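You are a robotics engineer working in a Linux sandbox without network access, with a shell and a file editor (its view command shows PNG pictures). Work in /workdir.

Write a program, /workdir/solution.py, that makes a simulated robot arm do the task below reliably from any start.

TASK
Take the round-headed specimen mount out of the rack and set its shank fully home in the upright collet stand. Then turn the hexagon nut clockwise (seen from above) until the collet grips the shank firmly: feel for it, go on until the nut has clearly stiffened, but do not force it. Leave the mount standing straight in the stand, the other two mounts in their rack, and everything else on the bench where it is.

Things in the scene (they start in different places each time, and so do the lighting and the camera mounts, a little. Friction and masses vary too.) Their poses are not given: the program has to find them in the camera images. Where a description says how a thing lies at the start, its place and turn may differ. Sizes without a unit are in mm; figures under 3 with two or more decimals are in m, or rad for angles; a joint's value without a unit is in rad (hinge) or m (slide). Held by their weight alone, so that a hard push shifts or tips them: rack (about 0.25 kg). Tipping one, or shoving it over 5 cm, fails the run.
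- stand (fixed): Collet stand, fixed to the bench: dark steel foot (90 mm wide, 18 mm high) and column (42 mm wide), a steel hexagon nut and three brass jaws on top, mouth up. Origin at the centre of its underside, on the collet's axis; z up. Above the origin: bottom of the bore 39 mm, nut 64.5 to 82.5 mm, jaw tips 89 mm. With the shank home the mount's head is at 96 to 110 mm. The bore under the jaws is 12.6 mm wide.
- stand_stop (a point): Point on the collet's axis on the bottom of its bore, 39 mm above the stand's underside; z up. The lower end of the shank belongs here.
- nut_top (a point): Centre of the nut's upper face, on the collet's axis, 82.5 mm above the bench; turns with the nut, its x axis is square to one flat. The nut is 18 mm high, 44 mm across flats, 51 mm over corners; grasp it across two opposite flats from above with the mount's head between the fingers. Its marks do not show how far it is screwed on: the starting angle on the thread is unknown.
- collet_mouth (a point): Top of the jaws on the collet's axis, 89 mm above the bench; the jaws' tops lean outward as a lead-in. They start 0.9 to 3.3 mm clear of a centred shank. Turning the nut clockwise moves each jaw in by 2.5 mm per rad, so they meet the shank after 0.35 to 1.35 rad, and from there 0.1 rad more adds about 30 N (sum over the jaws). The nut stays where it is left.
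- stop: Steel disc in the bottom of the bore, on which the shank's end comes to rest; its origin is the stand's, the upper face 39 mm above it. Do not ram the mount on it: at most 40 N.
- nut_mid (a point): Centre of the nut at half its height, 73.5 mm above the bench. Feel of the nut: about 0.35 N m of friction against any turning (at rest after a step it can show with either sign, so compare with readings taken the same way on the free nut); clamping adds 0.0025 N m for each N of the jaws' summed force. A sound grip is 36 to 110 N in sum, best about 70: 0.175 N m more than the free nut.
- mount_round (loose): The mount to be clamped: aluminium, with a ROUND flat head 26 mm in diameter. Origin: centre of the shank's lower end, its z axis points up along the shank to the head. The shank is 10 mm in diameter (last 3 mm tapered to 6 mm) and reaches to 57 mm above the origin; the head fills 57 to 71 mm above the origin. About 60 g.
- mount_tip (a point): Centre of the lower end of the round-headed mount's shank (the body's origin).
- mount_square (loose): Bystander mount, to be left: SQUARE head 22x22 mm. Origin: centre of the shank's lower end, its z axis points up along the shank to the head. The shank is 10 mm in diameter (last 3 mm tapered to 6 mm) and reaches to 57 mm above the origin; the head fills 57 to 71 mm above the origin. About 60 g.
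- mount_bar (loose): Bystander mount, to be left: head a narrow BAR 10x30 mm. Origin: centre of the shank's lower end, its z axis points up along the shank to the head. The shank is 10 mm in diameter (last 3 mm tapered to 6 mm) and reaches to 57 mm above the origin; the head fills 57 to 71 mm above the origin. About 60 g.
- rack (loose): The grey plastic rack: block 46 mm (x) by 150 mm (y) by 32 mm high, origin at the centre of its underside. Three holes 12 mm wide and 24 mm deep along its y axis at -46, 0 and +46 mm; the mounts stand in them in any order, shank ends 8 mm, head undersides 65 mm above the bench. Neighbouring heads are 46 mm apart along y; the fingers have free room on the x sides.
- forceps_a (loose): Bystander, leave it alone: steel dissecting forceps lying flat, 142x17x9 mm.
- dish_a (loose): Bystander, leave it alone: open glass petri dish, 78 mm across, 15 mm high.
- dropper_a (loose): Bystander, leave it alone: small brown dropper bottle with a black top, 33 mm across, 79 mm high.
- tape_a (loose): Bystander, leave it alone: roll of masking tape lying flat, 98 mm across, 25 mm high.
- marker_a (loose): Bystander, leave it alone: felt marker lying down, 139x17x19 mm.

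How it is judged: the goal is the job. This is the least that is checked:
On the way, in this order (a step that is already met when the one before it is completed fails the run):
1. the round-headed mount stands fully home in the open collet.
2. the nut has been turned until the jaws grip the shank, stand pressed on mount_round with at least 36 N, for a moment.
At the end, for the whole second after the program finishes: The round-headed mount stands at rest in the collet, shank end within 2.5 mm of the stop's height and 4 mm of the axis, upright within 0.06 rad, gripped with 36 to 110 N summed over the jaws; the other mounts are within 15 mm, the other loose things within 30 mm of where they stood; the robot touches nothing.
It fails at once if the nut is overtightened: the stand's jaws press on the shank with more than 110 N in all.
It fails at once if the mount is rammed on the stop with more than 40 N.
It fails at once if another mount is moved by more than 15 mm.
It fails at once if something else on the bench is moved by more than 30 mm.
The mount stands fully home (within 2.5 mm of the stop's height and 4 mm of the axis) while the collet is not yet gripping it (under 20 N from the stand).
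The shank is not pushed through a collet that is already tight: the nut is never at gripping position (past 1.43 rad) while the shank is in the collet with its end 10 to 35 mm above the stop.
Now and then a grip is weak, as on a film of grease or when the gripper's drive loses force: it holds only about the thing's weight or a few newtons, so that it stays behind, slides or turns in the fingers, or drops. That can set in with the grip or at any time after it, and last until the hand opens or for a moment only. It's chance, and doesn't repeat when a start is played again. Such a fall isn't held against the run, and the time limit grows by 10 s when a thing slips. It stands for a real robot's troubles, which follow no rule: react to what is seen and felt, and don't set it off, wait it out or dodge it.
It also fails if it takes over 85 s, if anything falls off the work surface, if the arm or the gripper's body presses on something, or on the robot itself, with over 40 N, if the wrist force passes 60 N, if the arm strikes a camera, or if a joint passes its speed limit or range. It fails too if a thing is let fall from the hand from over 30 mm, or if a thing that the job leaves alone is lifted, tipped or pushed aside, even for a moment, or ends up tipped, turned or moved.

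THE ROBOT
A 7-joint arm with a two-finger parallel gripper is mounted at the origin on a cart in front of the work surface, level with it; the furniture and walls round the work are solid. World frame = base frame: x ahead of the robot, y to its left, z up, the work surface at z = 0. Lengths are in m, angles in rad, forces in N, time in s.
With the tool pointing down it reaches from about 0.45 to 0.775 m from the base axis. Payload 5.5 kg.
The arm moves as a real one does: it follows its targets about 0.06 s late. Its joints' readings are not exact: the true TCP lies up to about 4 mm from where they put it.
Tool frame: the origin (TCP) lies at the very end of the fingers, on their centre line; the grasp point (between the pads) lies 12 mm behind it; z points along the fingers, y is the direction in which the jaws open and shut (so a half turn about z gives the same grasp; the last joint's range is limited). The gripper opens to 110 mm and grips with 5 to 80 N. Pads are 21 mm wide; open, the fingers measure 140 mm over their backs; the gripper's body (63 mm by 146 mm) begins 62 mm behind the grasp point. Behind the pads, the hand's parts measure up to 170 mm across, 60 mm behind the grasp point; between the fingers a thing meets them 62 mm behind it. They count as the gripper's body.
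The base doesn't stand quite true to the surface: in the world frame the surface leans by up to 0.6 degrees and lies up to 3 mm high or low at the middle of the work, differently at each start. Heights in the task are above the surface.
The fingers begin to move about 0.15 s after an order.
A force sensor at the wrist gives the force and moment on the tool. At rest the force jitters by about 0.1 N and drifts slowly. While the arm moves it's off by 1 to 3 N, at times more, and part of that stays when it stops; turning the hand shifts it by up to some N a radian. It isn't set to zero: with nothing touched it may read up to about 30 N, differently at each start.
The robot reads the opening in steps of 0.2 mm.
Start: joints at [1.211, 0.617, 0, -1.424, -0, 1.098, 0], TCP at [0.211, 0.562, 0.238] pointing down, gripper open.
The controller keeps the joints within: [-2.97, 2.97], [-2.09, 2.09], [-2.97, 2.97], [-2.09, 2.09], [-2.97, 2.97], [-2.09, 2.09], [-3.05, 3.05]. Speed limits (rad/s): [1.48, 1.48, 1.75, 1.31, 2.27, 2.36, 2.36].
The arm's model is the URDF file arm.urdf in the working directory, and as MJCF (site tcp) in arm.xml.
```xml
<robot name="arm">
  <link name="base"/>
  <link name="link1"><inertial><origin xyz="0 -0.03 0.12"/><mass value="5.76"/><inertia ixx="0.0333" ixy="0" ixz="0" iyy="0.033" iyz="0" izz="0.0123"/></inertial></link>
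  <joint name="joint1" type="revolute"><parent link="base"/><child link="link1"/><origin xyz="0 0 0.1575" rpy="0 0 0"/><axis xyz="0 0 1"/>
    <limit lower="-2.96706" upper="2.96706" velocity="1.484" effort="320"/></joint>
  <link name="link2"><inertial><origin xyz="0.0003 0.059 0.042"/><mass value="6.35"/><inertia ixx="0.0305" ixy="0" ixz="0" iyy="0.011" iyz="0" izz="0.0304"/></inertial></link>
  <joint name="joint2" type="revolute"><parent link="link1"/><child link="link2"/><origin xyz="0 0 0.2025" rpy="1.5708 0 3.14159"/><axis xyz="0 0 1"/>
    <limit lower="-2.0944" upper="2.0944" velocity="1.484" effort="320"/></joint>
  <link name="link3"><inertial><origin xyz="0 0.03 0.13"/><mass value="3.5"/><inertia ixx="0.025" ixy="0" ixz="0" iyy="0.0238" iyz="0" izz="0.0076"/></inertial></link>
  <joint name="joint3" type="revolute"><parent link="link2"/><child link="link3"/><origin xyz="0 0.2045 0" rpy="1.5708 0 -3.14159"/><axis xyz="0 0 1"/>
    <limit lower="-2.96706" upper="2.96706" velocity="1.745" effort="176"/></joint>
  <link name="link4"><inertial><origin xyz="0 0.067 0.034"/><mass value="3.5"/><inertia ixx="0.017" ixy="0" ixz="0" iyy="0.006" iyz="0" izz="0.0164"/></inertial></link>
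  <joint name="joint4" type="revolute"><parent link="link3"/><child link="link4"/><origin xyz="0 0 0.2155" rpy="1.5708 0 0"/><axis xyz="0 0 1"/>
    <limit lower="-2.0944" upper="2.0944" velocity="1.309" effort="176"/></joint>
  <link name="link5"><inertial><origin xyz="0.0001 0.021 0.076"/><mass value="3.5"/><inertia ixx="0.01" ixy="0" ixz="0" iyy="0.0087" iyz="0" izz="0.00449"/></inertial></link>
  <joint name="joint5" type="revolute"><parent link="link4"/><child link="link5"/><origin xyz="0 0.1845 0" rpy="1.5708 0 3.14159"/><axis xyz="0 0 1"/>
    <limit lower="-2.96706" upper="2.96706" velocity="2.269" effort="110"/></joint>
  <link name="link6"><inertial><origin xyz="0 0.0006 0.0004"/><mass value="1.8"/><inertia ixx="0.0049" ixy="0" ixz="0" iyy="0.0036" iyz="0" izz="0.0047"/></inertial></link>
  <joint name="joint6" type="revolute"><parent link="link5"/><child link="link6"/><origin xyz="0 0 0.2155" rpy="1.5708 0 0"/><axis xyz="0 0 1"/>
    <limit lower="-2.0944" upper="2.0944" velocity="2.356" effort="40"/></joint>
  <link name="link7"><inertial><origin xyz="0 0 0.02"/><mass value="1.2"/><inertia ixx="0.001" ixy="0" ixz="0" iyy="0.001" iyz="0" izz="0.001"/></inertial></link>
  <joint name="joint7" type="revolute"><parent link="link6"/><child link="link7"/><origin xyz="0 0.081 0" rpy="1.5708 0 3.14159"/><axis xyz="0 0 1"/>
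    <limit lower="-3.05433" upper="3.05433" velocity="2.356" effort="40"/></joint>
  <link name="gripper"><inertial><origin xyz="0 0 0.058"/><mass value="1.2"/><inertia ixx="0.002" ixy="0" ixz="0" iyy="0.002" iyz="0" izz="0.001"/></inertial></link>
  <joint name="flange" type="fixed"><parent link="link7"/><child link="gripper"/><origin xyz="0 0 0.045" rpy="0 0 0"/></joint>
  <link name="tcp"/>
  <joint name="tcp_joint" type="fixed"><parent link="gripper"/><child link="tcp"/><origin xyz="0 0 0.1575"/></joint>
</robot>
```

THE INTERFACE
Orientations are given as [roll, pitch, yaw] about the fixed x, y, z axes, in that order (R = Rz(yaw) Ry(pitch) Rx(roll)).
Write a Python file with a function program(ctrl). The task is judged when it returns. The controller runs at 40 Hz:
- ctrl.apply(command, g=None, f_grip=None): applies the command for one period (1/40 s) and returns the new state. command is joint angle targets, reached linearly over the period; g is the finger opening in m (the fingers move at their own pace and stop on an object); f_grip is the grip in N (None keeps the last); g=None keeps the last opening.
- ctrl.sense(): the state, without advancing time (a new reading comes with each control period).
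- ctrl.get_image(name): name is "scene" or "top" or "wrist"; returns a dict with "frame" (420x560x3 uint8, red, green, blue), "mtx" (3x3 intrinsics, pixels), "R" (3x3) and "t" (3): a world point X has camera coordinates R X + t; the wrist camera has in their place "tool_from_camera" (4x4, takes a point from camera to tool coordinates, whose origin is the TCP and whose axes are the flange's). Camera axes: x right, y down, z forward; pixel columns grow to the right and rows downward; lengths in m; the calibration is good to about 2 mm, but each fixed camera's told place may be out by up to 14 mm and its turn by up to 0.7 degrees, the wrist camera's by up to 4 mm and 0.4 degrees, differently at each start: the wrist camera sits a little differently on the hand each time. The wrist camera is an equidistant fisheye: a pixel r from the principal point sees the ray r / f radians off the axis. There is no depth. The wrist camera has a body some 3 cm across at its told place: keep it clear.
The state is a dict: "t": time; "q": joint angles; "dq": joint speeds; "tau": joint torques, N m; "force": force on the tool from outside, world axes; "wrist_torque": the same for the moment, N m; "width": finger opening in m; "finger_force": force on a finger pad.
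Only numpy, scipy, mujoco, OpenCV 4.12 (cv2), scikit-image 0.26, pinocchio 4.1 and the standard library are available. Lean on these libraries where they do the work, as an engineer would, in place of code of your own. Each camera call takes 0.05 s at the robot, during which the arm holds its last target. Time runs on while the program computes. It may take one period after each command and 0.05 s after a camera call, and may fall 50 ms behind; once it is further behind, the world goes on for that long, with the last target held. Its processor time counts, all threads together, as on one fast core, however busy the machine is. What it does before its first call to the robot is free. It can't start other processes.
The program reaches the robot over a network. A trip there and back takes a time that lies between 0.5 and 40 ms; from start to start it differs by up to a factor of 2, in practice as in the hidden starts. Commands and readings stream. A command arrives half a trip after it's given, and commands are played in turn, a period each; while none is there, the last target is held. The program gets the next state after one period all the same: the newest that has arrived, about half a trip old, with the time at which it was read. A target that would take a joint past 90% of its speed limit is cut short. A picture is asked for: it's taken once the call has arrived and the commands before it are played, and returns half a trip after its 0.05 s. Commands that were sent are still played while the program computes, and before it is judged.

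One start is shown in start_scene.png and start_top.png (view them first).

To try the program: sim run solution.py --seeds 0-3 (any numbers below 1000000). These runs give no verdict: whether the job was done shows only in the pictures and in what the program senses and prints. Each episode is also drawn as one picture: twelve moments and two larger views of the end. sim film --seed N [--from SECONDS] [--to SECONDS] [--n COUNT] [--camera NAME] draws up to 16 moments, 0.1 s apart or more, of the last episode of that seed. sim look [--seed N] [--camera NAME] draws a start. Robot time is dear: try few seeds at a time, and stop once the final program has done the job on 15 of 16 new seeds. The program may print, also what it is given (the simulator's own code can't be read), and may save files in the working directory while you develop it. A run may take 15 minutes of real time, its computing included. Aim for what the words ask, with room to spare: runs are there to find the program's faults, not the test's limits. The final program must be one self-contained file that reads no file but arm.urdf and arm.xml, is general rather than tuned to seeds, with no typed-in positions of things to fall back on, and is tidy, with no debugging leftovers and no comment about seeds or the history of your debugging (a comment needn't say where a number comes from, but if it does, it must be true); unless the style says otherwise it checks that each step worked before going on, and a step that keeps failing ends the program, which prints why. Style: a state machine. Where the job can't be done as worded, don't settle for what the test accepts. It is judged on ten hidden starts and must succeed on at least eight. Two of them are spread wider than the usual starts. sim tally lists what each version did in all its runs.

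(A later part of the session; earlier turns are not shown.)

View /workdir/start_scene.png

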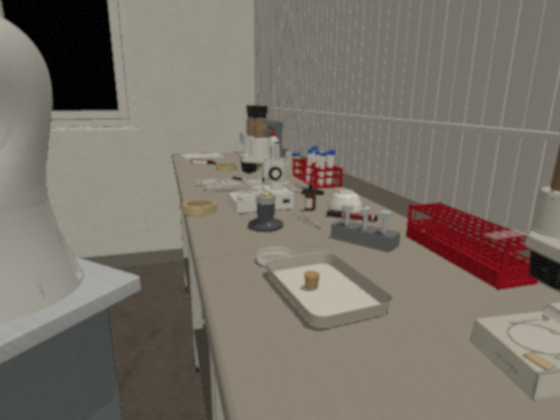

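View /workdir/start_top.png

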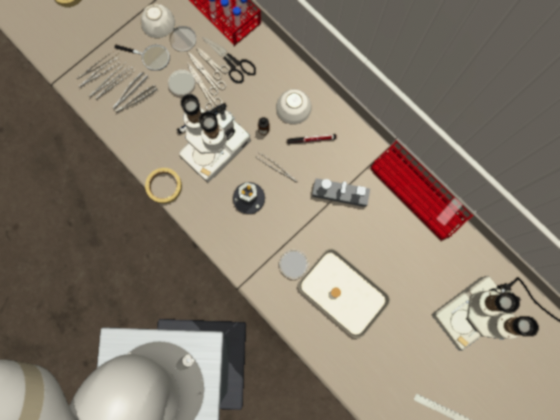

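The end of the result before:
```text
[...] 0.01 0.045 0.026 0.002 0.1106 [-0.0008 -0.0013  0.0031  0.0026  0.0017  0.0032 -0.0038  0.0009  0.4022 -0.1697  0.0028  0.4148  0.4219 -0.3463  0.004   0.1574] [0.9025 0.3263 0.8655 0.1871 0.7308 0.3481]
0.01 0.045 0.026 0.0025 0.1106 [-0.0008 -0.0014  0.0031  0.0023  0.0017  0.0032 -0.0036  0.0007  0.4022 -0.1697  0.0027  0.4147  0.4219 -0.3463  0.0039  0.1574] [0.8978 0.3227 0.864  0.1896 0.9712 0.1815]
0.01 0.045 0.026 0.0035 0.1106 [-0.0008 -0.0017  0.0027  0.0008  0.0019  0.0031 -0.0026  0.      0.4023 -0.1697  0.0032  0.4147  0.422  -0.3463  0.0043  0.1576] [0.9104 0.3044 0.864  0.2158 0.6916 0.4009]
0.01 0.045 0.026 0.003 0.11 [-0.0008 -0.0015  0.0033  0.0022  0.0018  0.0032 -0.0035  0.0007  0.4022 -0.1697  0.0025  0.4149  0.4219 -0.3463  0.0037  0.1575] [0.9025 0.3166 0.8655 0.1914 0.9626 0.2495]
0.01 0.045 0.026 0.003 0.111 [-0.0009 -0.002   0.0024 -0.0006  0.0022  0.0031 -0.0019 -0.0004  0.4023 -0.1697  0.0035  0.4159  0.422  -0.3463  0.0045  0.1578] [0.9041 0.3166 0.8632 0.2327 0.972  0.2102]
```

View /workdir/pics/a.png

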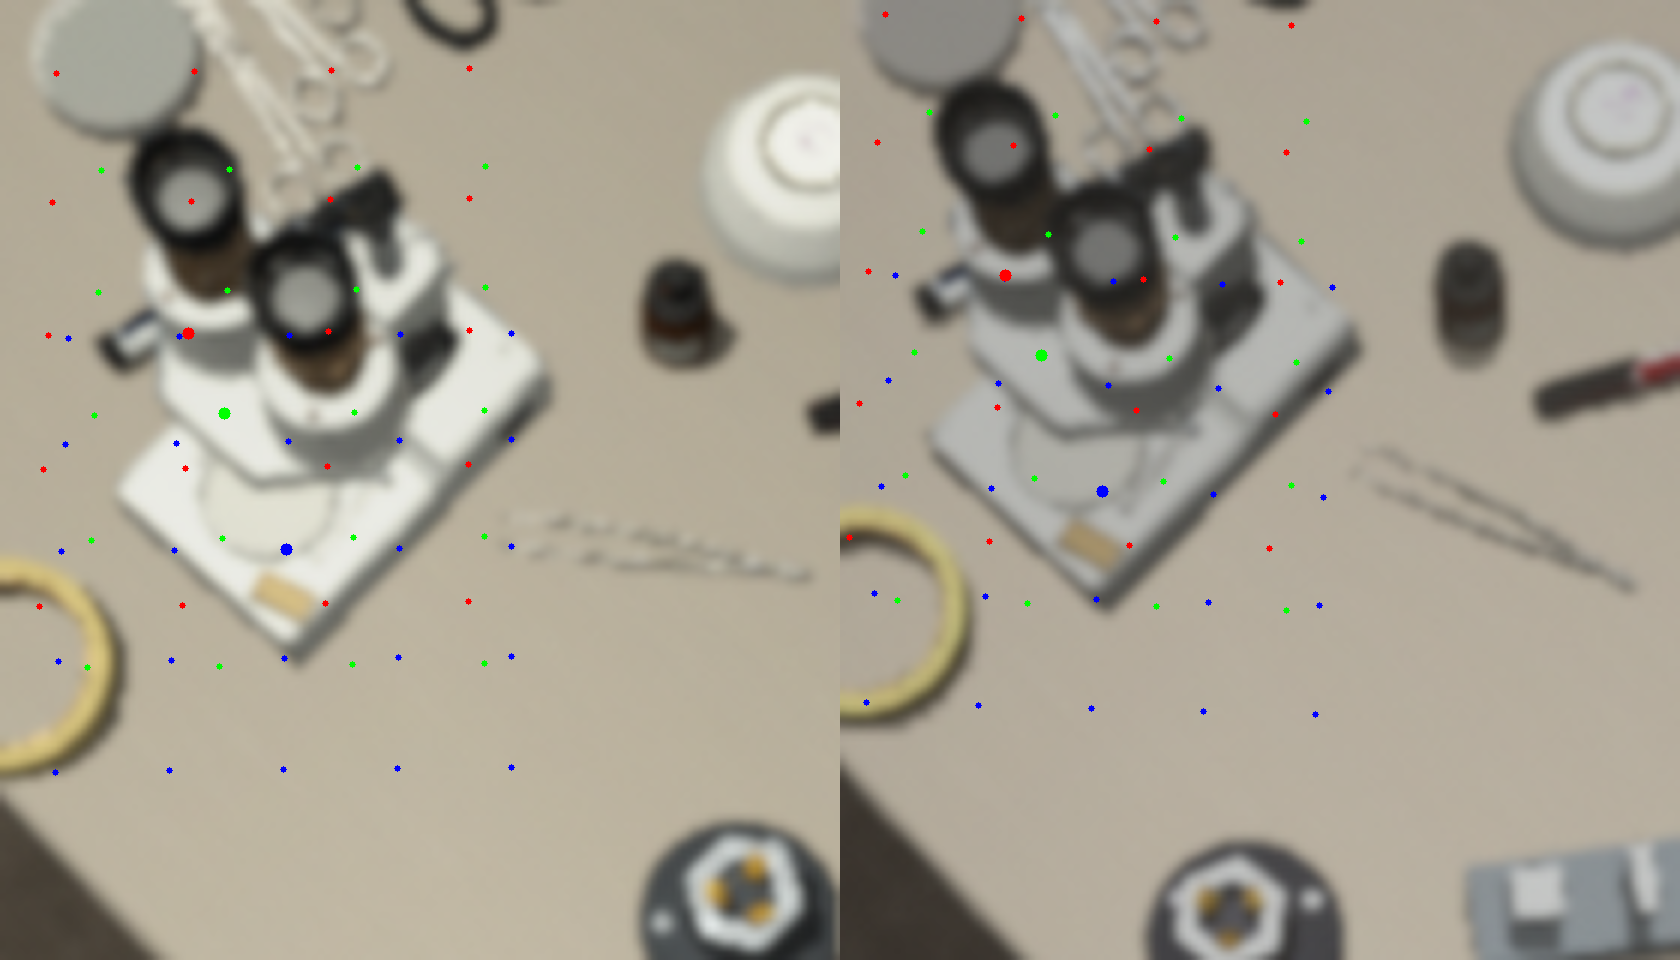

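```bash
cd /workdir; cat > solution.py <<'E'
"""Move the round-headed mount from its rack into the collet stand and tighten the nut by feel."""
import itertools

import cv2
import mujoco
import numpy as np
from scipy.optimize import least_squares

cv2.setNumThreads(1)

DT = 1 / 40
SPEED_LIMITS = np.array([1.48, 1.48, 1.75, 1.31, 2.27, 2.36, 2.36])
JOINT_LIMITS = np.array([2.97, 2.09, 2.97, 2.09, 2.97, 2.09, 3.05])
OPEN = 0.110

# Heights above the stand's, the rack's and the mount's own origin.
STOP_Z, NUT_BOTTOM, NUT_TOP, MOUTH_Z = 0.039, 0.0645, 0.0825, 0.089
HOLE_Z, HOLES = 0.008, (-0.046, 0.0, 0.046)
HEAD_Z = 0.064
NUT_WIDTH, HEAD_WIDTH, FLAT = 0.044, 0.0255, np.pi / 3

HEAD_GRIP, NUT_GRIP = 25.0, 60.0
CLAMP_TORQUE = 0.175        # N m over the free nut
TURN_RATE = 0.2             # rad/s

# A "heading" is the compass direction from the tool's axis to the wrist camera. Over the stand
# it stays between these two, so that the camera and the hand's wide ends swing over the robot's
# side of the bench and keep away from the tall instruments on it.
STROKE_END, STROKE_MIDDLE = -3.0, -2.3


class Failure(Exception):
    """The job cannot go on."""


# ---------------------------------------------------------------- geometry

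def pose(position=(0, 0, 0), rotvec=(0, 0, 0)):
    T = np.eye(4)
    T[:3, :3] = cv2.Rodrigues(np.array(rotvec, float))[0]
    T[:3, 3] = position
    return T


def up(z):
    return pose((0, 0, z))


def spin(angle):
    return pose(rotvec=(0, 0, angle))


def rotvec_of(R):
    quat, vec = np.zeros(4), np.zeros(3)
    mujoco.mju_mat2Quat(quat, np.ascontiguousarray(R).ravel())
    mujoco.mju_quat2Vel(vec, quat, 1.0)
    return vec


def yaw_of(T):
    return np.arctan2(T[1, 0], T[0, 0])


def transform(T, X):
    return X @ T[:3, :3].T + T[:3, 3]


def pointing_down(position, heading):
    return pose(position) @ spin(heading) @ pose(rotvec=(0, np.pi, 0))


def over(T, height, heading):
    """Tool pose on the z axis of T, pointing down it."""
    return T @ pointing_down((0, 0, height), heading - yaw_of(T))


inv = np.linalg.inv


class Prism:
    """Convex prism along z; the corners go counter-clockwise."""

    def __init__(self, corners, z0, z1):
        self.a = np.array(corners, float)
        self.b = np.roll(self.a, -1, axis=0)
        self.z = (z0, z1)
        e = self.b - self.a
        n = np.c_[e[:, 1], -e[:, 0]] / np.linalg.norm(e, axis=1)[:, None]
        self.normals = np.r_[np.c_[n, np.zeros(len(n))], [[0, 0, -1], [0, 0, 1]]]
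        self.offsets = np.r_[(n * self.a).sum(1), -z0, z1]

    def edges(self, eye, step):
        """Points on the edges that show from the eye, and the edges' directions there."""
        front = self.normals @ eye > self.offsets
        side, segments = front[:-2], []
        for z, cap in zip(self.z, front[-2:]):
            show = side != cap if len(side) > 8 else side | cap
            level = np.full(show.sum(), z)
            segments.append(np.c_[self.a[show], level, self.b[show], level])
        corners = self.a[side != np.roll(side, 1)]
        ones = np.ones(len(corners))
        segments = np.vstack([*segments, np.c_[corners, ones * self.z[0], corners, ones * self.z[1]]])
        along = segments[:, 3:] - segments[:, :3]
        length = np.linalg.norm(along, axis=1)
        count = np.maximum(1, np.round(length / step)).astype(int)
        k = np.repeat(np.arange(len(count)), count)
        share = (np.arange(len(k)) - (np.cumsum(count) - count)[k] + 0.5) / count[k]
        return segments[k, :3] + share[:, None] * along[k], along[k] / length[k, None]

    def hides(self, eye, X):
        """Which of the points X the prism hides from the eye."""
        gap = self.offsets - 1e-4 - X @ self.normals.T
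        rate = (eye - X) @ self.normals.T
        rate[abs(rate) < 1e-12] = 1e-12
        t = gap / rate
        return np.where(rate < 0, t, 0).max(1) < np.where(rate > 0, t, 1).min(1)


def ngon(sides, radius, z0, z1):
    a = (np.arange(sides) + 0.5) * 2 * np.pi / sides
    return Prism(radius * np.c_[np.cos(a), np.sin(a)], z0, z1)


def box(x0, x1, y0, y1, z0, z1):
    return Prism([(x0, y0), (x1, y0), (x1, y1), (x0, y1)], z0, z1)


FOOT = ngon(48, 0.045, 0, 0.009)        # the foot's rim is lower than its hub
NUT = ngon(6, NUT_WIDTH / np.sqrt(3), NUT_BOTTOM, NUT_TOP)
STAND = [FOOT, NUT]
RACK = [box(-0.023, 0.023, -0.075, 0.075, 0, 0.032)]
ROUND = ngon(24, 0.0128, 0.057, 0.071)
SQUARE = box(-0.011, 0.011, -0.011, 0.011, 0.057, 0.071)
BAR = box(-0.005, 0.005, -0.015, 0.015, 0.057, 0.071)
MOUNT = [ROUND, ngon(16, 0.005, 0.003, 0.057)]


def pads(width):
    w = width / 2
    return [box(-0.0105, 0.0105, y, y + 0.0028, -0.026, 0) for y in (w, -w - 0.0028)]


def hand(width):
    w = width / 2
    fingers = [box(-0.012, 0.012, y, y + 0.017, -0.08, 0.001) for y in (w, -w - 0.017)]
    return [*fingers, box(-0.034, 0.034, -0.09, 0.09, -0.1, -0.069)]


# ---------------------------------------------------------------- top camera

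class Plan:
    """The top picture laid out on a grid over the arm's reach."""
    CELL = 0.004

    def __init__(self, shot):
        self.shot = shot
        self.x, self.y = np.meshgrid(np.arange(0.1, 0.92, self.CELL),
                                     np.arange(-0.92, 0.5, self.CELL), indexing="ij")
        self.in_reach = abs(np.hypot(self.x, self.y) - 0.61) < 0.23

    def layers(self, z):
        """Log brightness and log red-to-blue ratio of the plane at height z."""
        X = np.dstack([self.x, self.y, np.full_like(self.x, z)])
        u = (X @ self.shot["R"].T + self.shot["t"]) @ self.shot["mtx"].T
        colour = np.log(sample(self.shot["frame"], u[..., :2] / u[..., 2:]).astype(np.float32) + 8)
        return colour.mean(2), colour[..., 0] - colour[..., 2]

    def shifted(self, layer, dx, dy):
        shift = np.float32([[1, 0, -dy / self.CELL], [0, 1, -dx / self.CELL]])
        return cv2.warpAffine(layer, shift, layer.shape[::-1], borderMode=cv2.BORDER_REPLICATE)

    def ring(self, layer, radius):
        """Twelve values on a circle round every cell, in rising order."""
        return np.sort([self.shifted(layer, radius * np.cos(a), radius * np.sin(a))
                        for a in np.arange(12) * np.pi / 6], axis=0)

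    def peak(self, score):
        i = np.unravel_index(np.where(self.in_reach, score, -9).argmax(), score.shape)
        return score[i], np.array([self.x[i], self.y[i], 0])

    def find_stand(self):
        """A dark disc between a lighter bench and a lighter nut."""
        low, high = self.layers(0.009)[0], self.layers(NUT_TOP)[0]
        foot = self.ring(low, 0.039)[7]
        score, place = self.peak(np.minimum(self.ring(low, 0.054)[2], self.ring(high, 0.019)[2]) - foot)
        return score, pose(place)

    def find_rack(self, stand):
        """A plain grey oblong with three bright spots in a row above it."""
        light, warm = self.layers(0.032)
        heads = cv2.GaussianBlur(self.layers(HOLE_Z + 0.071)[0], (0, 0), 0.6)
        a, b = np.mgrid[-24:25, -24:25] * self.CELL
        apart = np.hypot(self.x - stand[0, 3], self.y - stand[1, 3]) > 0.07

        def mean(layer, mask):
            return cv2.filter2D(layer, -1, np.float32(mask / mask.sum()))

        def mean_and_spread(layer, mask):
            m = mean(layer, mask)
            return m, np.sqrt(np.maximum(mean(layer ** 2, mask) - m ** 2, 0))

        found = []
        for yaw in np.arange(-12, 12) * np.pi / 24:
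            c, s = np.cos(yaw), np.sin(yaw)
            u, v = abs(a * c + b * s), abs(b * c - a * s)
            block = (u < 0.021) & (v < 0.073)
            bare = block & (np.minimum(np.hypot(u, v), np.hypot(u, v - HOLES[2])) > 0.02)
            rim = (u < 0.036) & (v < 0.088) & ((u > 0.027) | (v > 0.079))
            grey, grey_spread = mean_and_spread(light, bare)
            tint, tint_spread = mean_and_spread(warm, block)
            spots = np.min([self.shifted(heads, -y * s, y * c) for y in HOLES], axis=0)
            score = (np.minimum(spots - grey, 0.4) + np.minimum(mean(light, rim) - grey, 0.3) - grey_spread
                     + 3 * (np.minimum(mean(warm, rim) - tint, 0.2) - tint_spread))
            score, place = self.peak(np.where(apart, score, -9))
            found.append((score, pose(place) @ spin(yaw)))
        return max(found, key=lambda f: f[0])


# ---------------------------------------------------------------- wrist camera

def sample(image, pixels):
    return cv2.remap(image, np.float32(pixels), None, cv2.INTER_LINEAR, borderMode=cv2.BORDER_REPLICATE)


class View:
    """A wrist picture and the tool's pose when it was taken."""

    def __init__(self, shot, tool, width):
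        self.image = shot["frame"].astype(np.float32)
        self.mtx, self.tool, self.width = shot["mtx"], tool, width
        self.told_camera = tool @ shot["tool_from_camera"]
        smooth = cv2.GaussianBlur(np.log(self.image + 10), (0, 0), 1.0)
        self.gx = cv2.Sobel(smooth, -1, 1, 0, scale=1 / 8)
        self.gy = cv2.Sobel(smooth, -1, 0, 1, scale=1 / 8)
        self.hand = (tool, hand(width))

    def pixels(self, points):
        """Fisheye projection of points in camera coordinates."""
        r = np.hypot(points[..., 0], points[..., 1]) + 1e-12
        scale = self.mtx[0, 0] * np.arctan2(r, points[..., 2]) / r
        return points[..., :2] * scale[..., None] + self.mtx[:2, 2]

    def outline(self, fix, T, solids, screens, step):
        """Visible edge points of the solids at T: own coordinates, pixels and image normals."""
        to_camera = inv(self.told_camera @ fix) @ T
        eye = inv(to_camera)[:3, 3]
        X, along = map(np.vstack, zip(*[s.edges(eye, step) for s in solids]))
        u = self.pixels(transform(to_camera, X))
        t = self.pixels(transform(to_camera, X + 1e-4 * along)) - u
        keep = (u > 8).all(1) & (u < np.array(self.image.shape[1::-1]) - 9).all(1)
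        for screen, parts in [(T, solids), *screens]:
            M = inv(screen) @ T
            for part in parts:
                keep &= ~part.hides(transform(M, eye), transform(M, X))
        normals = np.c_[t[:, 1], -t[:, 0]] / (np.linalg.norm(t, axis=1)[:, None] + 1e-12)
        return X[keep], u[keep], normals[keep]

    def edge_support(self, u, normals):
        """From 0 to 1: how clearly the picture has an edge with the given normal at each pixel."""
        gx, gy = sample(self.gx, u), sample(self.gy, u)
        nx, ny = normals[:, :1], normals[:, 1:]
        across = np.linalg.norm(gx * nx + gy * ny, axis=-1)
        along = np.linalg.norm(gx * ny - gy * nx, axis=-1)
        return np.clip((across - 1.5 * along) / 0.05, 0, 1)

    def nearest_edges(self, u, normals, reach):
        """Sub-pixel edge points within reach along the normals, and which of them are clear."""
        s = np.arange(-reach - 1.5, reach + 1.51, 0.5)
        line = u[:, None] + s[:, None] * normals[:, None]
        tangent = np.c_[-normals[:, 1], normals[:, 0]][:, None]
        profile = sum(sample(self.image, line + k * tangent) for k in (-1, 0, 1)) / 3
        jump = np.linalg.norm(profile[:, 4:] - profile[:, :-4], axis=2)
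        level = profile[:, 3:-3].mean(2) + 10
        s, a, b, c = s[3:-3], jump[:, :-2], jump[:, 1:-1], jump[:, 2:]
        merit = np.minimum(b / level, 0.5) * ((b >= a) & (b > c)) * np.exp(-(s / reach) ** 2)
        i = np.arange(len(u)), merit.argmax(1)
        offset = s[i[1]] + 0.25 * (a[i] - c[i]) / np.minimum(a[i] - 2 * b[i] + c[i], -1e-6)
        return u + offset[:, None] * normals, merit[i] > 0.07


def grid(reach, cell):
    k = np.arange(-round(reach / cell), round(reach / cell) + 1) * cell
    return np.array([(x, y, 0) for x in k for y in k])


def search(views, fix, solids, poses, shifts, screens=()):
    """The best of the poses, each tried at all the shifts: (share of its edges seen, pose)."""
    best = (0.0, poses[0])
    for T in poses:
        total, count = np.zeros(len(shifts)), 0
        for view in views:
            X, _, normals = view.outline(fix, T, solids, [view.hand, *screens], 0.004)
            if len(X):
                points = transform(inv(view.told_camera @ fix), transform(T, X) + shifts[:, None])
                total += view.edge_support(view.pixels(points), normals).sum(1)
                count += len(X)
        score = total.max() / max(count, 12)
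        if score > best[0]:
            best = (score, pose(shifts[total.argmax()]) @ T)
    return best


def fit(views, model, sigma, reaches, screens=(), with_pads=False):
    """Fit model(x) -> (camera correction, [(pose, solids)]) to the edges in the views.

    x has the prior 0 +- sigma. Returns x and, for each thing, the share of its edges that fit.
    """
    sigma = np.array(sigma)
    z = np.zeros(len(sigma))
    for reach in reaches:
        fix, things = model(z * sigma)
        matches, expected = [], np.zeros(len(things))
        for view in views:
            outlines = {k: view.outline(fix, T, solids, [view.hand, *screens, *things[:k], *things[k + 1:]], 0.003)
                        for k, (T, solids) in enumerate(things)}
            for k, (X, _, _) in outlines.items():
                expected[k] += len(X)
            if with_pads and view is views[0]:
                outlines[None] = view.outline(fix, view.tool, pads(view.width), [], 0.001)
            for k, (X, u, normals) in outlines.items():
                if len(X):
                    edge, clear = view.nearest_edges(u, normals, reach)
                    matches.append((view, k, X[clear], edge[clear], normals[clear]))

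        def errors(z):
            fix, things = model(z * sigma)
            return [((view.pixels(transform(inv(view.told_camera @ fix)
                                            @ (view.tool if k is None else things[k][0]), X)) - edge) * n).sum(1)
                    for view, k, X, edge, n in matches]

        z = least_squares(lambda z: np.concatenate([*errors(z), z]), z,
                          loss="cauchy", f_scale=reach / 4, max_nfev=6).x
    fitting = np.zeros(len(expected))
    for (_, k, *_), error in zip(matches, errors(z)):
        if k is not None:
            fitting[k] += (abs(error) < 1).sum()
    return z * sigma, fitting / np.maximum(expected, 12)


def fit_mount(views, fix, guess, screens=(), shift=0.004, tilt=0.1):
    """Refine the round mount's pose, tilting it about its head: (share of edges that fit, pose)."""
    def model(x):
        return fix, [(guess @ up(HEAD_Z) @ pose(x[:3], (*x[3:], 0)) @ up(-HEAD_Z), MOUNT)]

    x, (share,) = fit(views, model, np.r_[np.ones(3) * shift, np.ones(2) * tilt], (5, 3, 2), screens)
    return share, model(x)[1][0][0]


# ---------------------------------------------------------------- arm

def ease(share):
    return share ** 3 * (10 - 15 * share + 6 * share ** 2)


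def deadband(vector, width):
    size = np.linalg.norm(vector)
    return vector * (1 - width / size) if size > width else vector * 0


class Arm:
    def __init__(self, ctrl):
        self.model = mujoco.MjModel.from_xml_path("arm.xml")
        self.data = mujoco.MjData(self.model)
        self.ctrl = ctrl
        self.state = ctrl.sense()
        self.q = np.array(self.state["q"])

    def fk(self, q):
        self.data.qpos[:] = q
        mujoco.mj_kinematics(self.model, self.data)
        T = pose(self.data.site_xpos[0])
        T[:3, :3] = self.data.site_xmat[0].reshape(3, 3)
        return T

    def ik(self, T, q):
        """Joint angles near q, with the third joint left as it is; None if T is out of reach."""
        q, J = q.copy(), np.zeros((6, 7))
        for _ in range(60):
            now = self.fk(q)
            error = np.r_[T[:3, 3] - now[:3, 3], rotvec_of(T[:3, :3] @ now[:3, :3].T)]
            if np.linalg.norm(error) < 1e-5:
                return q if (abs(q) < JOINT_LIMITS - 0.02).all() else None
            mujoco.mj_comPos(self.model, self.data)
            mujoco.mj_jacSite(self.model, self.data, J[:3], J[3:], 0)
            J[:, 2] = 0
            step = J.T @ np.linalg.solve(J @ J.T + 1e-5 * np.eye(6), error)
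            q += step * min(1, 0.3 / abs(step).max())
        return None

    def solve(self, T, q):
        q = self.ik(T, q)
        if q is None:
            raise Failure(f"the tool cannot reach {T[:3, 3].round(3)}")
        return q

    @property
    def tool(self):
        return self.fk(self.state["q"])

    @property
    def target(self):
        return self.fk(self.q)

    @property
    def wrench(self):
        return np.r_[self.state["force"], self.state["wrist_torque"]]

    @property
    def width(self):
        return self.state["width"]

    def step(self, q, **gripper):
        self.q = q
        self.state = self.ctrl.apply(q, **gripper)

    def servo(self, T):
        self.step(self.solve(T, self.q))

    def rest(self, seconds):
        """Hold still; returns the mean wrench over the second half of the wait."""
        readings = []
        for _ in range(round(seconds / DT)):
            self.step(self.q)
            readings.append(self.wrench)
        return np.mean(readings[len(readings) // 2:], axis=0)

    def fingers(self, width, force=None, wait=True):
        self.step(self.q, g=width, f_grip=force)
        if wait:
            self.rest(0.25)
            self.wait_for_fingers()

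    def wait_for_fingers(self):
        for _ in range(30):
            before = self.width
            self.rest(0.075)
            if abs(self.width - before) < 0.0003:
                return

    def follow(self, path, seconds, guard):
        """Run smoothly along evenly spaced joint angles; False if a force over the guard stopped it."""
        path = np.array(path)
        steepest = (abs(np.diff(path, axis=0)) / SPEED_LIMITS).max() * (len(path) - 1)
        ticks = int(np.ceil(max(seconds, 1.875 * steepest / 0.75) / DT))
        knots, free, trail = np.linspace(0, 1, len(path)), self.wrench[:3], [self.q]
        for share in ease(np.arange(1, ticks + 1) / ticks):
            self.step(np.array([np.interp(share, knots, joint) for joint in path.T]))
            trail.append(self.q)
            if np.linalg.norm(self.wrench[:3] - free) > guard:
                for q in np.linspace(self.q, trail[max(0, len(trail) - 9)], 12):
                    self.step(q)
                return False
        return True

    def line(self, start, T, q):
        turn, shift = rotvec_of(T[:3, :3] @ start[:3, :3].T), T[:3, 3] - start[:3, 3]
        path = [q]
        for share in np.linspace(0, 1, 21)[1:]:
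            between = pose(start[:3, 3] + share * shift, share * turn)
            between[:3, :3] = between[:3, :3] @ start[:3, :3]
            path.append(self.solve(between, path[-1]))
        return path

    def try_move(self, T, speed=0.2, guard=18.0):
        """Straight move at the given mean speed; False if the hand met something."""
        start = self.target
        seconds = 0.25 + np.linalg.norm(T[:3, 3] - start[:3, 3]) / speed
        return self.follow(self.line(start, T, self.q), seconds, guard)

    def move(self, T, speed=0.2):
        if not self.try_move(T, speed):
            raise Failure("the arm met an obstacle")

    def swing(self, q):
        if not self.follow([self.q, q], 0.6, 25.0):
            raise Failure("the arm met an obstacle")

    def look(self):
        self.rest(0.2)
        shot = self.ctrl.get_image("wrist")
        self.state = self.ctrl.sense()
        return View(shot, self.tool, self.width)


# ---------------------------------------------------------------- the job

class Job:
    """State machine: each state is a method that returns the next state."""
    MAX_VISITS = {"grip_nut": 7, "turn_nut": 7}

    def __init__(self, ctrl):
        self.arm = Arm(ctrl)
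        self.fix = np.eye(4)        # correction to the wrist camera's told pose
        self.stand = None           # its x axis is square to a flat of the nut
        self.rack = None
        self.mount = None           # the round mount where it was last seen standing
        self.held = None            # the round mount in tool coordinates
        self.views = []

    def run(self):
        state, visits = self.survey, {}
        while state:
            name = state.__name__
            visits[name] = visits.get(name, 0) + 1
            if visits[name] > self.MAX_VISITS.get(name, 4):
                raise Failure(f"the step '{name}' keeps failing")
            state = state()

    def note(self, text):
        print(f"{self.arm.state['t']:5.1f} s  {text}")

    def survey(self):
        plan = Plan(self.arm.ctrl.get_image("top"))
        stand_score, self.stand = plan.find_stand()
        rack_score, self.rack = plan.find_rack(self.stand)
        self.note(f"top camera: stand score {stand_score:.2f}, rack score {rack_score:.2f}")
        return self.approach if min(stand_score, rack_score) > 0.15 else self.survey

    def approach(self):
        """Swing round to the stand, high and close to the base."""
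        arm = self.arm
        bearing = arm.q[0]
        inside = arm.solve(pointing_down((0.46 * np.cos(bearing), 0.46 * np.sin(bearing), 0.32), bearing), arm.q)
        arm.swing(inside)
        bearing = np.arctan2(self.stand[1, 3], self.stand[0, 3])
        arm.swing(np.r_[bearing, inside[1:6], bearing - STROKE_END - 0.2])
        return self.locate

    def locate(self):
        """Measure stand, rack and the wrist camera's own pose from close by."""
        arm = self.arm
        arm.move(over(self.stand, 0.21, STROKE_END + 0.2))
        views = [arm.look()]
        _, stand = search(views, self.fix, [FOOT, ngon(24, 0.0235, NUT_BOTTOM, NUT_TOP)],
                          [self.stand], grid(0.044, 0.002))
        rack = pose(stand[:3, 3] - self.stand[:3, 3]) @ self.rack
        arm.move(over(stand, 0.135, STROKE_MIDDLE))
        views.append(arm.look())
        arm.move(over(rack, 0.135, yaw_of(rack) - np.pi / 2))
        views.append(arm.look())
        _, stand = search(views[1:2], self.fix, STAND, [stand @ spin(a) for a in np.arange(12) * FLAT / 12],
                          grid(0.008, 0.001))
        _, rack = search(views[2:], self.fix, RACK, [rack @ spin(a) for a in np.arange(-5, 6) * 0.04],
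                         grid(0.016, 0.002))

        def model(x):
            def placed(T, move):
                return pose(T[:3, 3] + move[:3], (*x[6:8], 0)) @ spin(yaw_of(T) + move[3])
            return pose(x[:3], x[3:6]), [(placed(stand, x[8:12]), STAND), (placed(rack, x[12:]), RACK)]

        sigma = [0.003] * 3 + [0.004] * 3 + [0.005] * 2 + [0.01, 0.01, 0.01, 0.2] * 2
        x, shares = fit(views, model, sigma, (10, 6, 3, 2), with_pads=True)
        self.note(f"stand and rack fit {shares.round(2)} {x.round(4)}")
        if shares.min() < 0.5:
            return self.locate
        self.fix, ((self.stand, _), (self.rack, _)) = model(x)
        self.views = views
        return self.identify

    def identify(self):
        """Find which hole holds the round head."""
        arm = self.arm
        views = self.views[1:]
        holes = [self.rack @ pose((0, y, HOLE_Z)) for y in HOLES]
        heads = ((ROUND, [0]), (SQUARE, np.arange(8) * np.pi / 16), (BAR, np.arange(16) * np.pi / 16))
        found = [[search(views, self.fix, [head], [hole @ spin(a) for a in turns], grid(0.004, 0.001))
                  for hole in holes] for head, turns in heads]
        totals = [max(sum(row[k][0] for row, k in zip(found, order))
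                      for order in itertools.permutations(range(3)) if order[0] == hole) for hole in range(3)]
        _, second, best = np.argsort(totals)
        self.note(f"head scores {np.round([[f[0] for f in row] for row in found], 2).tolist()}")
        if totals[best] - totals[second] < 0.15:
            arm.move(over(self.rack, 0.12, yaw_of(self.rack) - np.pi / 2 - 0.25 * len(views)))
            self.views.append(arm.look())
            return self.identify
        self.mount = found[0][best][1]
        return self.pick

    def pick(self):
        """Grip the standing mount by its head."""
        arm, heading = self.arm, yaw_of(self.rack) - np.pi / 2
        arm.fingers(0.06, 10.0, wait=False)
        arm.move(over(self.mount, 0.09, heading))
        self.views.append(arm.look())
        share, mount = fit_mount(self.views[-2:], self.fix, self.mount, [(self.rack, RACK)],
                                 shift=np.array([0.003, 0.003, 0.0003]), tilt=0.03)
        self.note(f"round mount fit {share:.2f} {(inv(self.rack) @ mount)[:3, 2:].T.round(4).tolist()}")
        if share < 0.4:
            raise Failure("lost the mount")
        self.mount = mount
        if not arm.try_move(over(mount, HEAD_Z - 0.012, heading), speed=0.06, guard=6.0):
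            return self.pick
        arm.fingers(0.0, 10.0)
        if abs(arm.width - HEAD_WIDTH) > 0.002:
            self.note(f"the fingers closed to {arm.width * 1000:.1f} mm, not on the round head")
            arm.fingers(0.06)
            return self.pick
        arm.fingers(0.0, HEAD_GRIP)
        self.held = inv(arm.tool) @ mount
        return self.lift

    def see_held(self):
        view = self.arm.look()
        share, mount = fit_mount([view], self.fix, view.tool @ self.held)
        held = inv(view.tool) @ mount
        self.note(f"in hand {share:.2f} w {view.width:.4f} {(inv(self.held) @ held)[:3, 2:].T.round(4).tolist()}")
        return share, held

    def lift(self):
        arm = self.arm
        arm.move(up(0.035) @ arm.target, speed=0.08)
        self.see_held()
        arm.move(up(0.06) @ arm.target)
        self.see_held()
        return self.carry

    def carry(self):
        arm = self.arm
        arm.move(over(self.stand, MOUTH_Z + 0.012 + HEAD_Z - 0.012, STROKE_MIDDLE))
        self.see_held()
        return self.insert

    def insert(self):
        """Lower the shank into the collet, yielding sideways, until it meets the stop."""
        arm, axis = self.arm, self.stand[:3, 2]
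        free, target = arm.rest(0.2), arm.target
        for _ in range(400):
            height = (inv(self.stand) @ arm.tool @ self.held)[2, 3] - STOP_Z
            force = (arm.wrench - free)[:3]
            push = force @ axis
            if push > 5.0 or height < -0.003:
                break
            speed = np.clip(3 * (height - 0.004), 0.005, 0.02)
            target[:3, 3] += DT * (0.0005 * deadband(force - push * axis, 1.5) - speed * axis)
            arm.servo(target)
        self.note(f"shank stopped {height * 1000:.1f} mm above the stop, with {push:.1f} N")
        arm.rest(0.3)
        arm.fingers(0.068)
        return self.check_seat

    def check_seat(self):
        arm = self.arm
        arm.move(over(self.stand, 0.11, STROKE_END + FLAT + 0.3))
        views = [arm.look()]
        arm.move(over(self.stand, 0.11, STROKE_END))
        views.append(arm.look())
        share, mount = fit_mount(views, self.fix, self.stand @ up(STOP_Z), [(self.stand, STAND)])
        self.note(f"seat {share:.2f} {(inv(self.stand) @ mount)[:3, 2:].T.round(4).tolist()}")
        return self.learn_bias

    def learn_bias(self):
        arm = self.arm
        arm.move(over(self.stand, 0.067, STROKE_END))
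        headings = np.linspace(STROKE_END, STROKE_END + FLAT + 0.3, 100)
        readings = []
        for heading in headings:
            arm.servo(over(self.stand, 0.067, heading))
            readings.append(arm.wrench)
        self.bias = np.polyfit(headings, readings, 2)
        self.turned, self.free = 0.0, []
        return self.grip_nut

    def grip_nut(self):
        arm = self.arm
        # The pads lie on two flats when the heading points at a corner.
        self.heading = STROKE_END + 0.3 + (yaw_of(self.stand) + FLAT / 2 - STROKE_END - 0.3) % FLAT
        arm.move(over(self.stand, 0.067, self.heading))
        self.zero = arm.rest(0.3) - np.polyval(self.bias, self.heading)
        arm.fingers(0.0, 10.0)
        arm.fingers(0.0, NUT_GRIP)
        self.note(f"nut gripped {arm.width:.4f} {(arm.rest(0.2) - self.zero - np.polyval(self.bias, self.heading)).round(2)}")
        return self.turn_nut

    def turn_nut(self):
        arm, start = self.arm, self.heading
        recent, tight = [], False
        while self.heading > STROKE_END and not tight:
            load = arm.wrench - self.zero - np.polyval(self.bias, self.heading)
            recent.append(load[3:] @ self.stand[:3, 2])
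            if 0.1 < self.turned < 0.3:
                self.free.append(recent[-1])
            tight = self.turned > 0.3 and np.mean(recent[-4:]) - np.median(self.free) > CLAMP_TORQUE - 0.02
            self.stand[:2, 3] += DT * 0.0002 * deadband(load[:2], 1.5)
            self.heading -= TURN_RATE * DT
            self.turned += TURN_RATE * DT
            arm.servo(over(self.stand, 0.067, self.heading))
        arm.rest(0.3)
        self.note(f"turned {self.turned:.2f} free {np.median(self.free):.3f} now {np.mean(recent[-4:]):.3f}")
        self.stand = self.stand @ spin(self.heading - start + 0.002)
        arm.fingers(0.068)
        return self.withdraw if tight else self.grip_nut

    def withdraw(self):
        arm = self.arm
        arm.move(over(self.stand, 0.135, self.heading))
        arm.look()
        return None


def program(ctrl):
    job = Job(ctrl)
    try:
        job.run()
    except Failure as reason:
        job.note(f"stopped: {reason}")
E
cat > dev/rec.py <<'E'
"""Runs solution.py and records what it sensed."""
import sys, pickle, importlib.util, numpy as np, traceback
spec=importlib.util.spec_from_file_location('solution','/workdir/solution.py'); S=importlib.util.module_from_spec(spec); spec.loader.exec_module(S)
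class Rec:
    def __init__(s,c): s.c=c; s.log=[]; s.shots=[]
    def sense(s): return s.c.sense()
    def apply(s,q,g=None,f_grip=None):
        st=s.c.apply(q,g=g,f_grip=f_grip); s.log.append((np.array(q),g,f_grip,st)); return st
    def get_image(s,n):
        im=s.c.get_image(n); s.shots.append((n,im,s.c.sense())); return im
def program(ctrl,wrap=Rec):
    np.set_printoptions(suppress=True,linewidth=200)
    r=wrap(ctrl); tag=int(abs(ctrl.sense()['force'][0])*1000); print('tag',tag)
    try: S.program(r)
    except Exception: traceback.print_exc(file=sys.stdout)
    pickle.dump(dict(log=r.log,shots=r.shots),open(f'/workdir/data/r{tag}.pkl','wb'))
E
sim run dev/rec.py --seeds 0
```

```text
seed 0: ran (39.49 s, 0.62 s of it while the program computed)
  peaks (forces smoothed over 0.04 s; joint_speed as a share of its limit): {'wrist_N': 10.51, 'joint_speed': 0.74}
  printed:
    tag 5941
      0.0 s  top camera: stand score 0.64, rack score 0.87
      7.6 s  stand and rack fit [0.91 0.85] [-0.0015 -0.0032  0.0007  0.0011  0.0067  0.0051  0.0014 -0.0057 -0.0022 -0.0032  0.0027  0.0175 -0.0001 -0.0019  0.0034 -0.0136]
      7.6 s  head scores [[0.88, 0.38, 0.19], [0.47, 0.75, 0.36], [0.27, 0.37, 0.71]]
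      8.7 s  round mount fit 0.94 [[0.004, -0.0132, 0.9999], [-0.0001, -0.0451, 0.0081]]
     11.3 s  in hand 0.91 w 0.0244 [[-0.0046, 0.0191, 0.9998], [0.0001, -0.0006, 0.0]]
     12.2 s  in hand 0.65 w 0.0244 [[0.0097, 0.0222, 0.9997], [0.0002, -0.0038, 0.0041]]
     14.1 s  in hand 0.96 w 0.0244 [[-0.0044, 0.0186, 0.9998], [0.0, -0.0005, -0.0001]]
     18.2 s  shank stopped 1.0 mm above the stop, with 7.2 N
     21.8 s  seat 0.91 [[0.0033, -0.0217, 0.9998], [-0.0007, 0.0011, 0.0398]]
     26.2 s  nut gripped 0.0438 [-0.89  0.29  1.09  0.06  0.17 -0.09]
     32.5 s  turned 1.18 free 0.354 now 0.361
     35.3 s  nut gripped 0.0438 [-0.68  0.41  0.95  0.08  0.14 -0.12]
     36.8 s  turned 1.43 free 0.354 now 0.511
seed 0 drawn, picture: /workdir/pics/film_5_0.png
1 run
```

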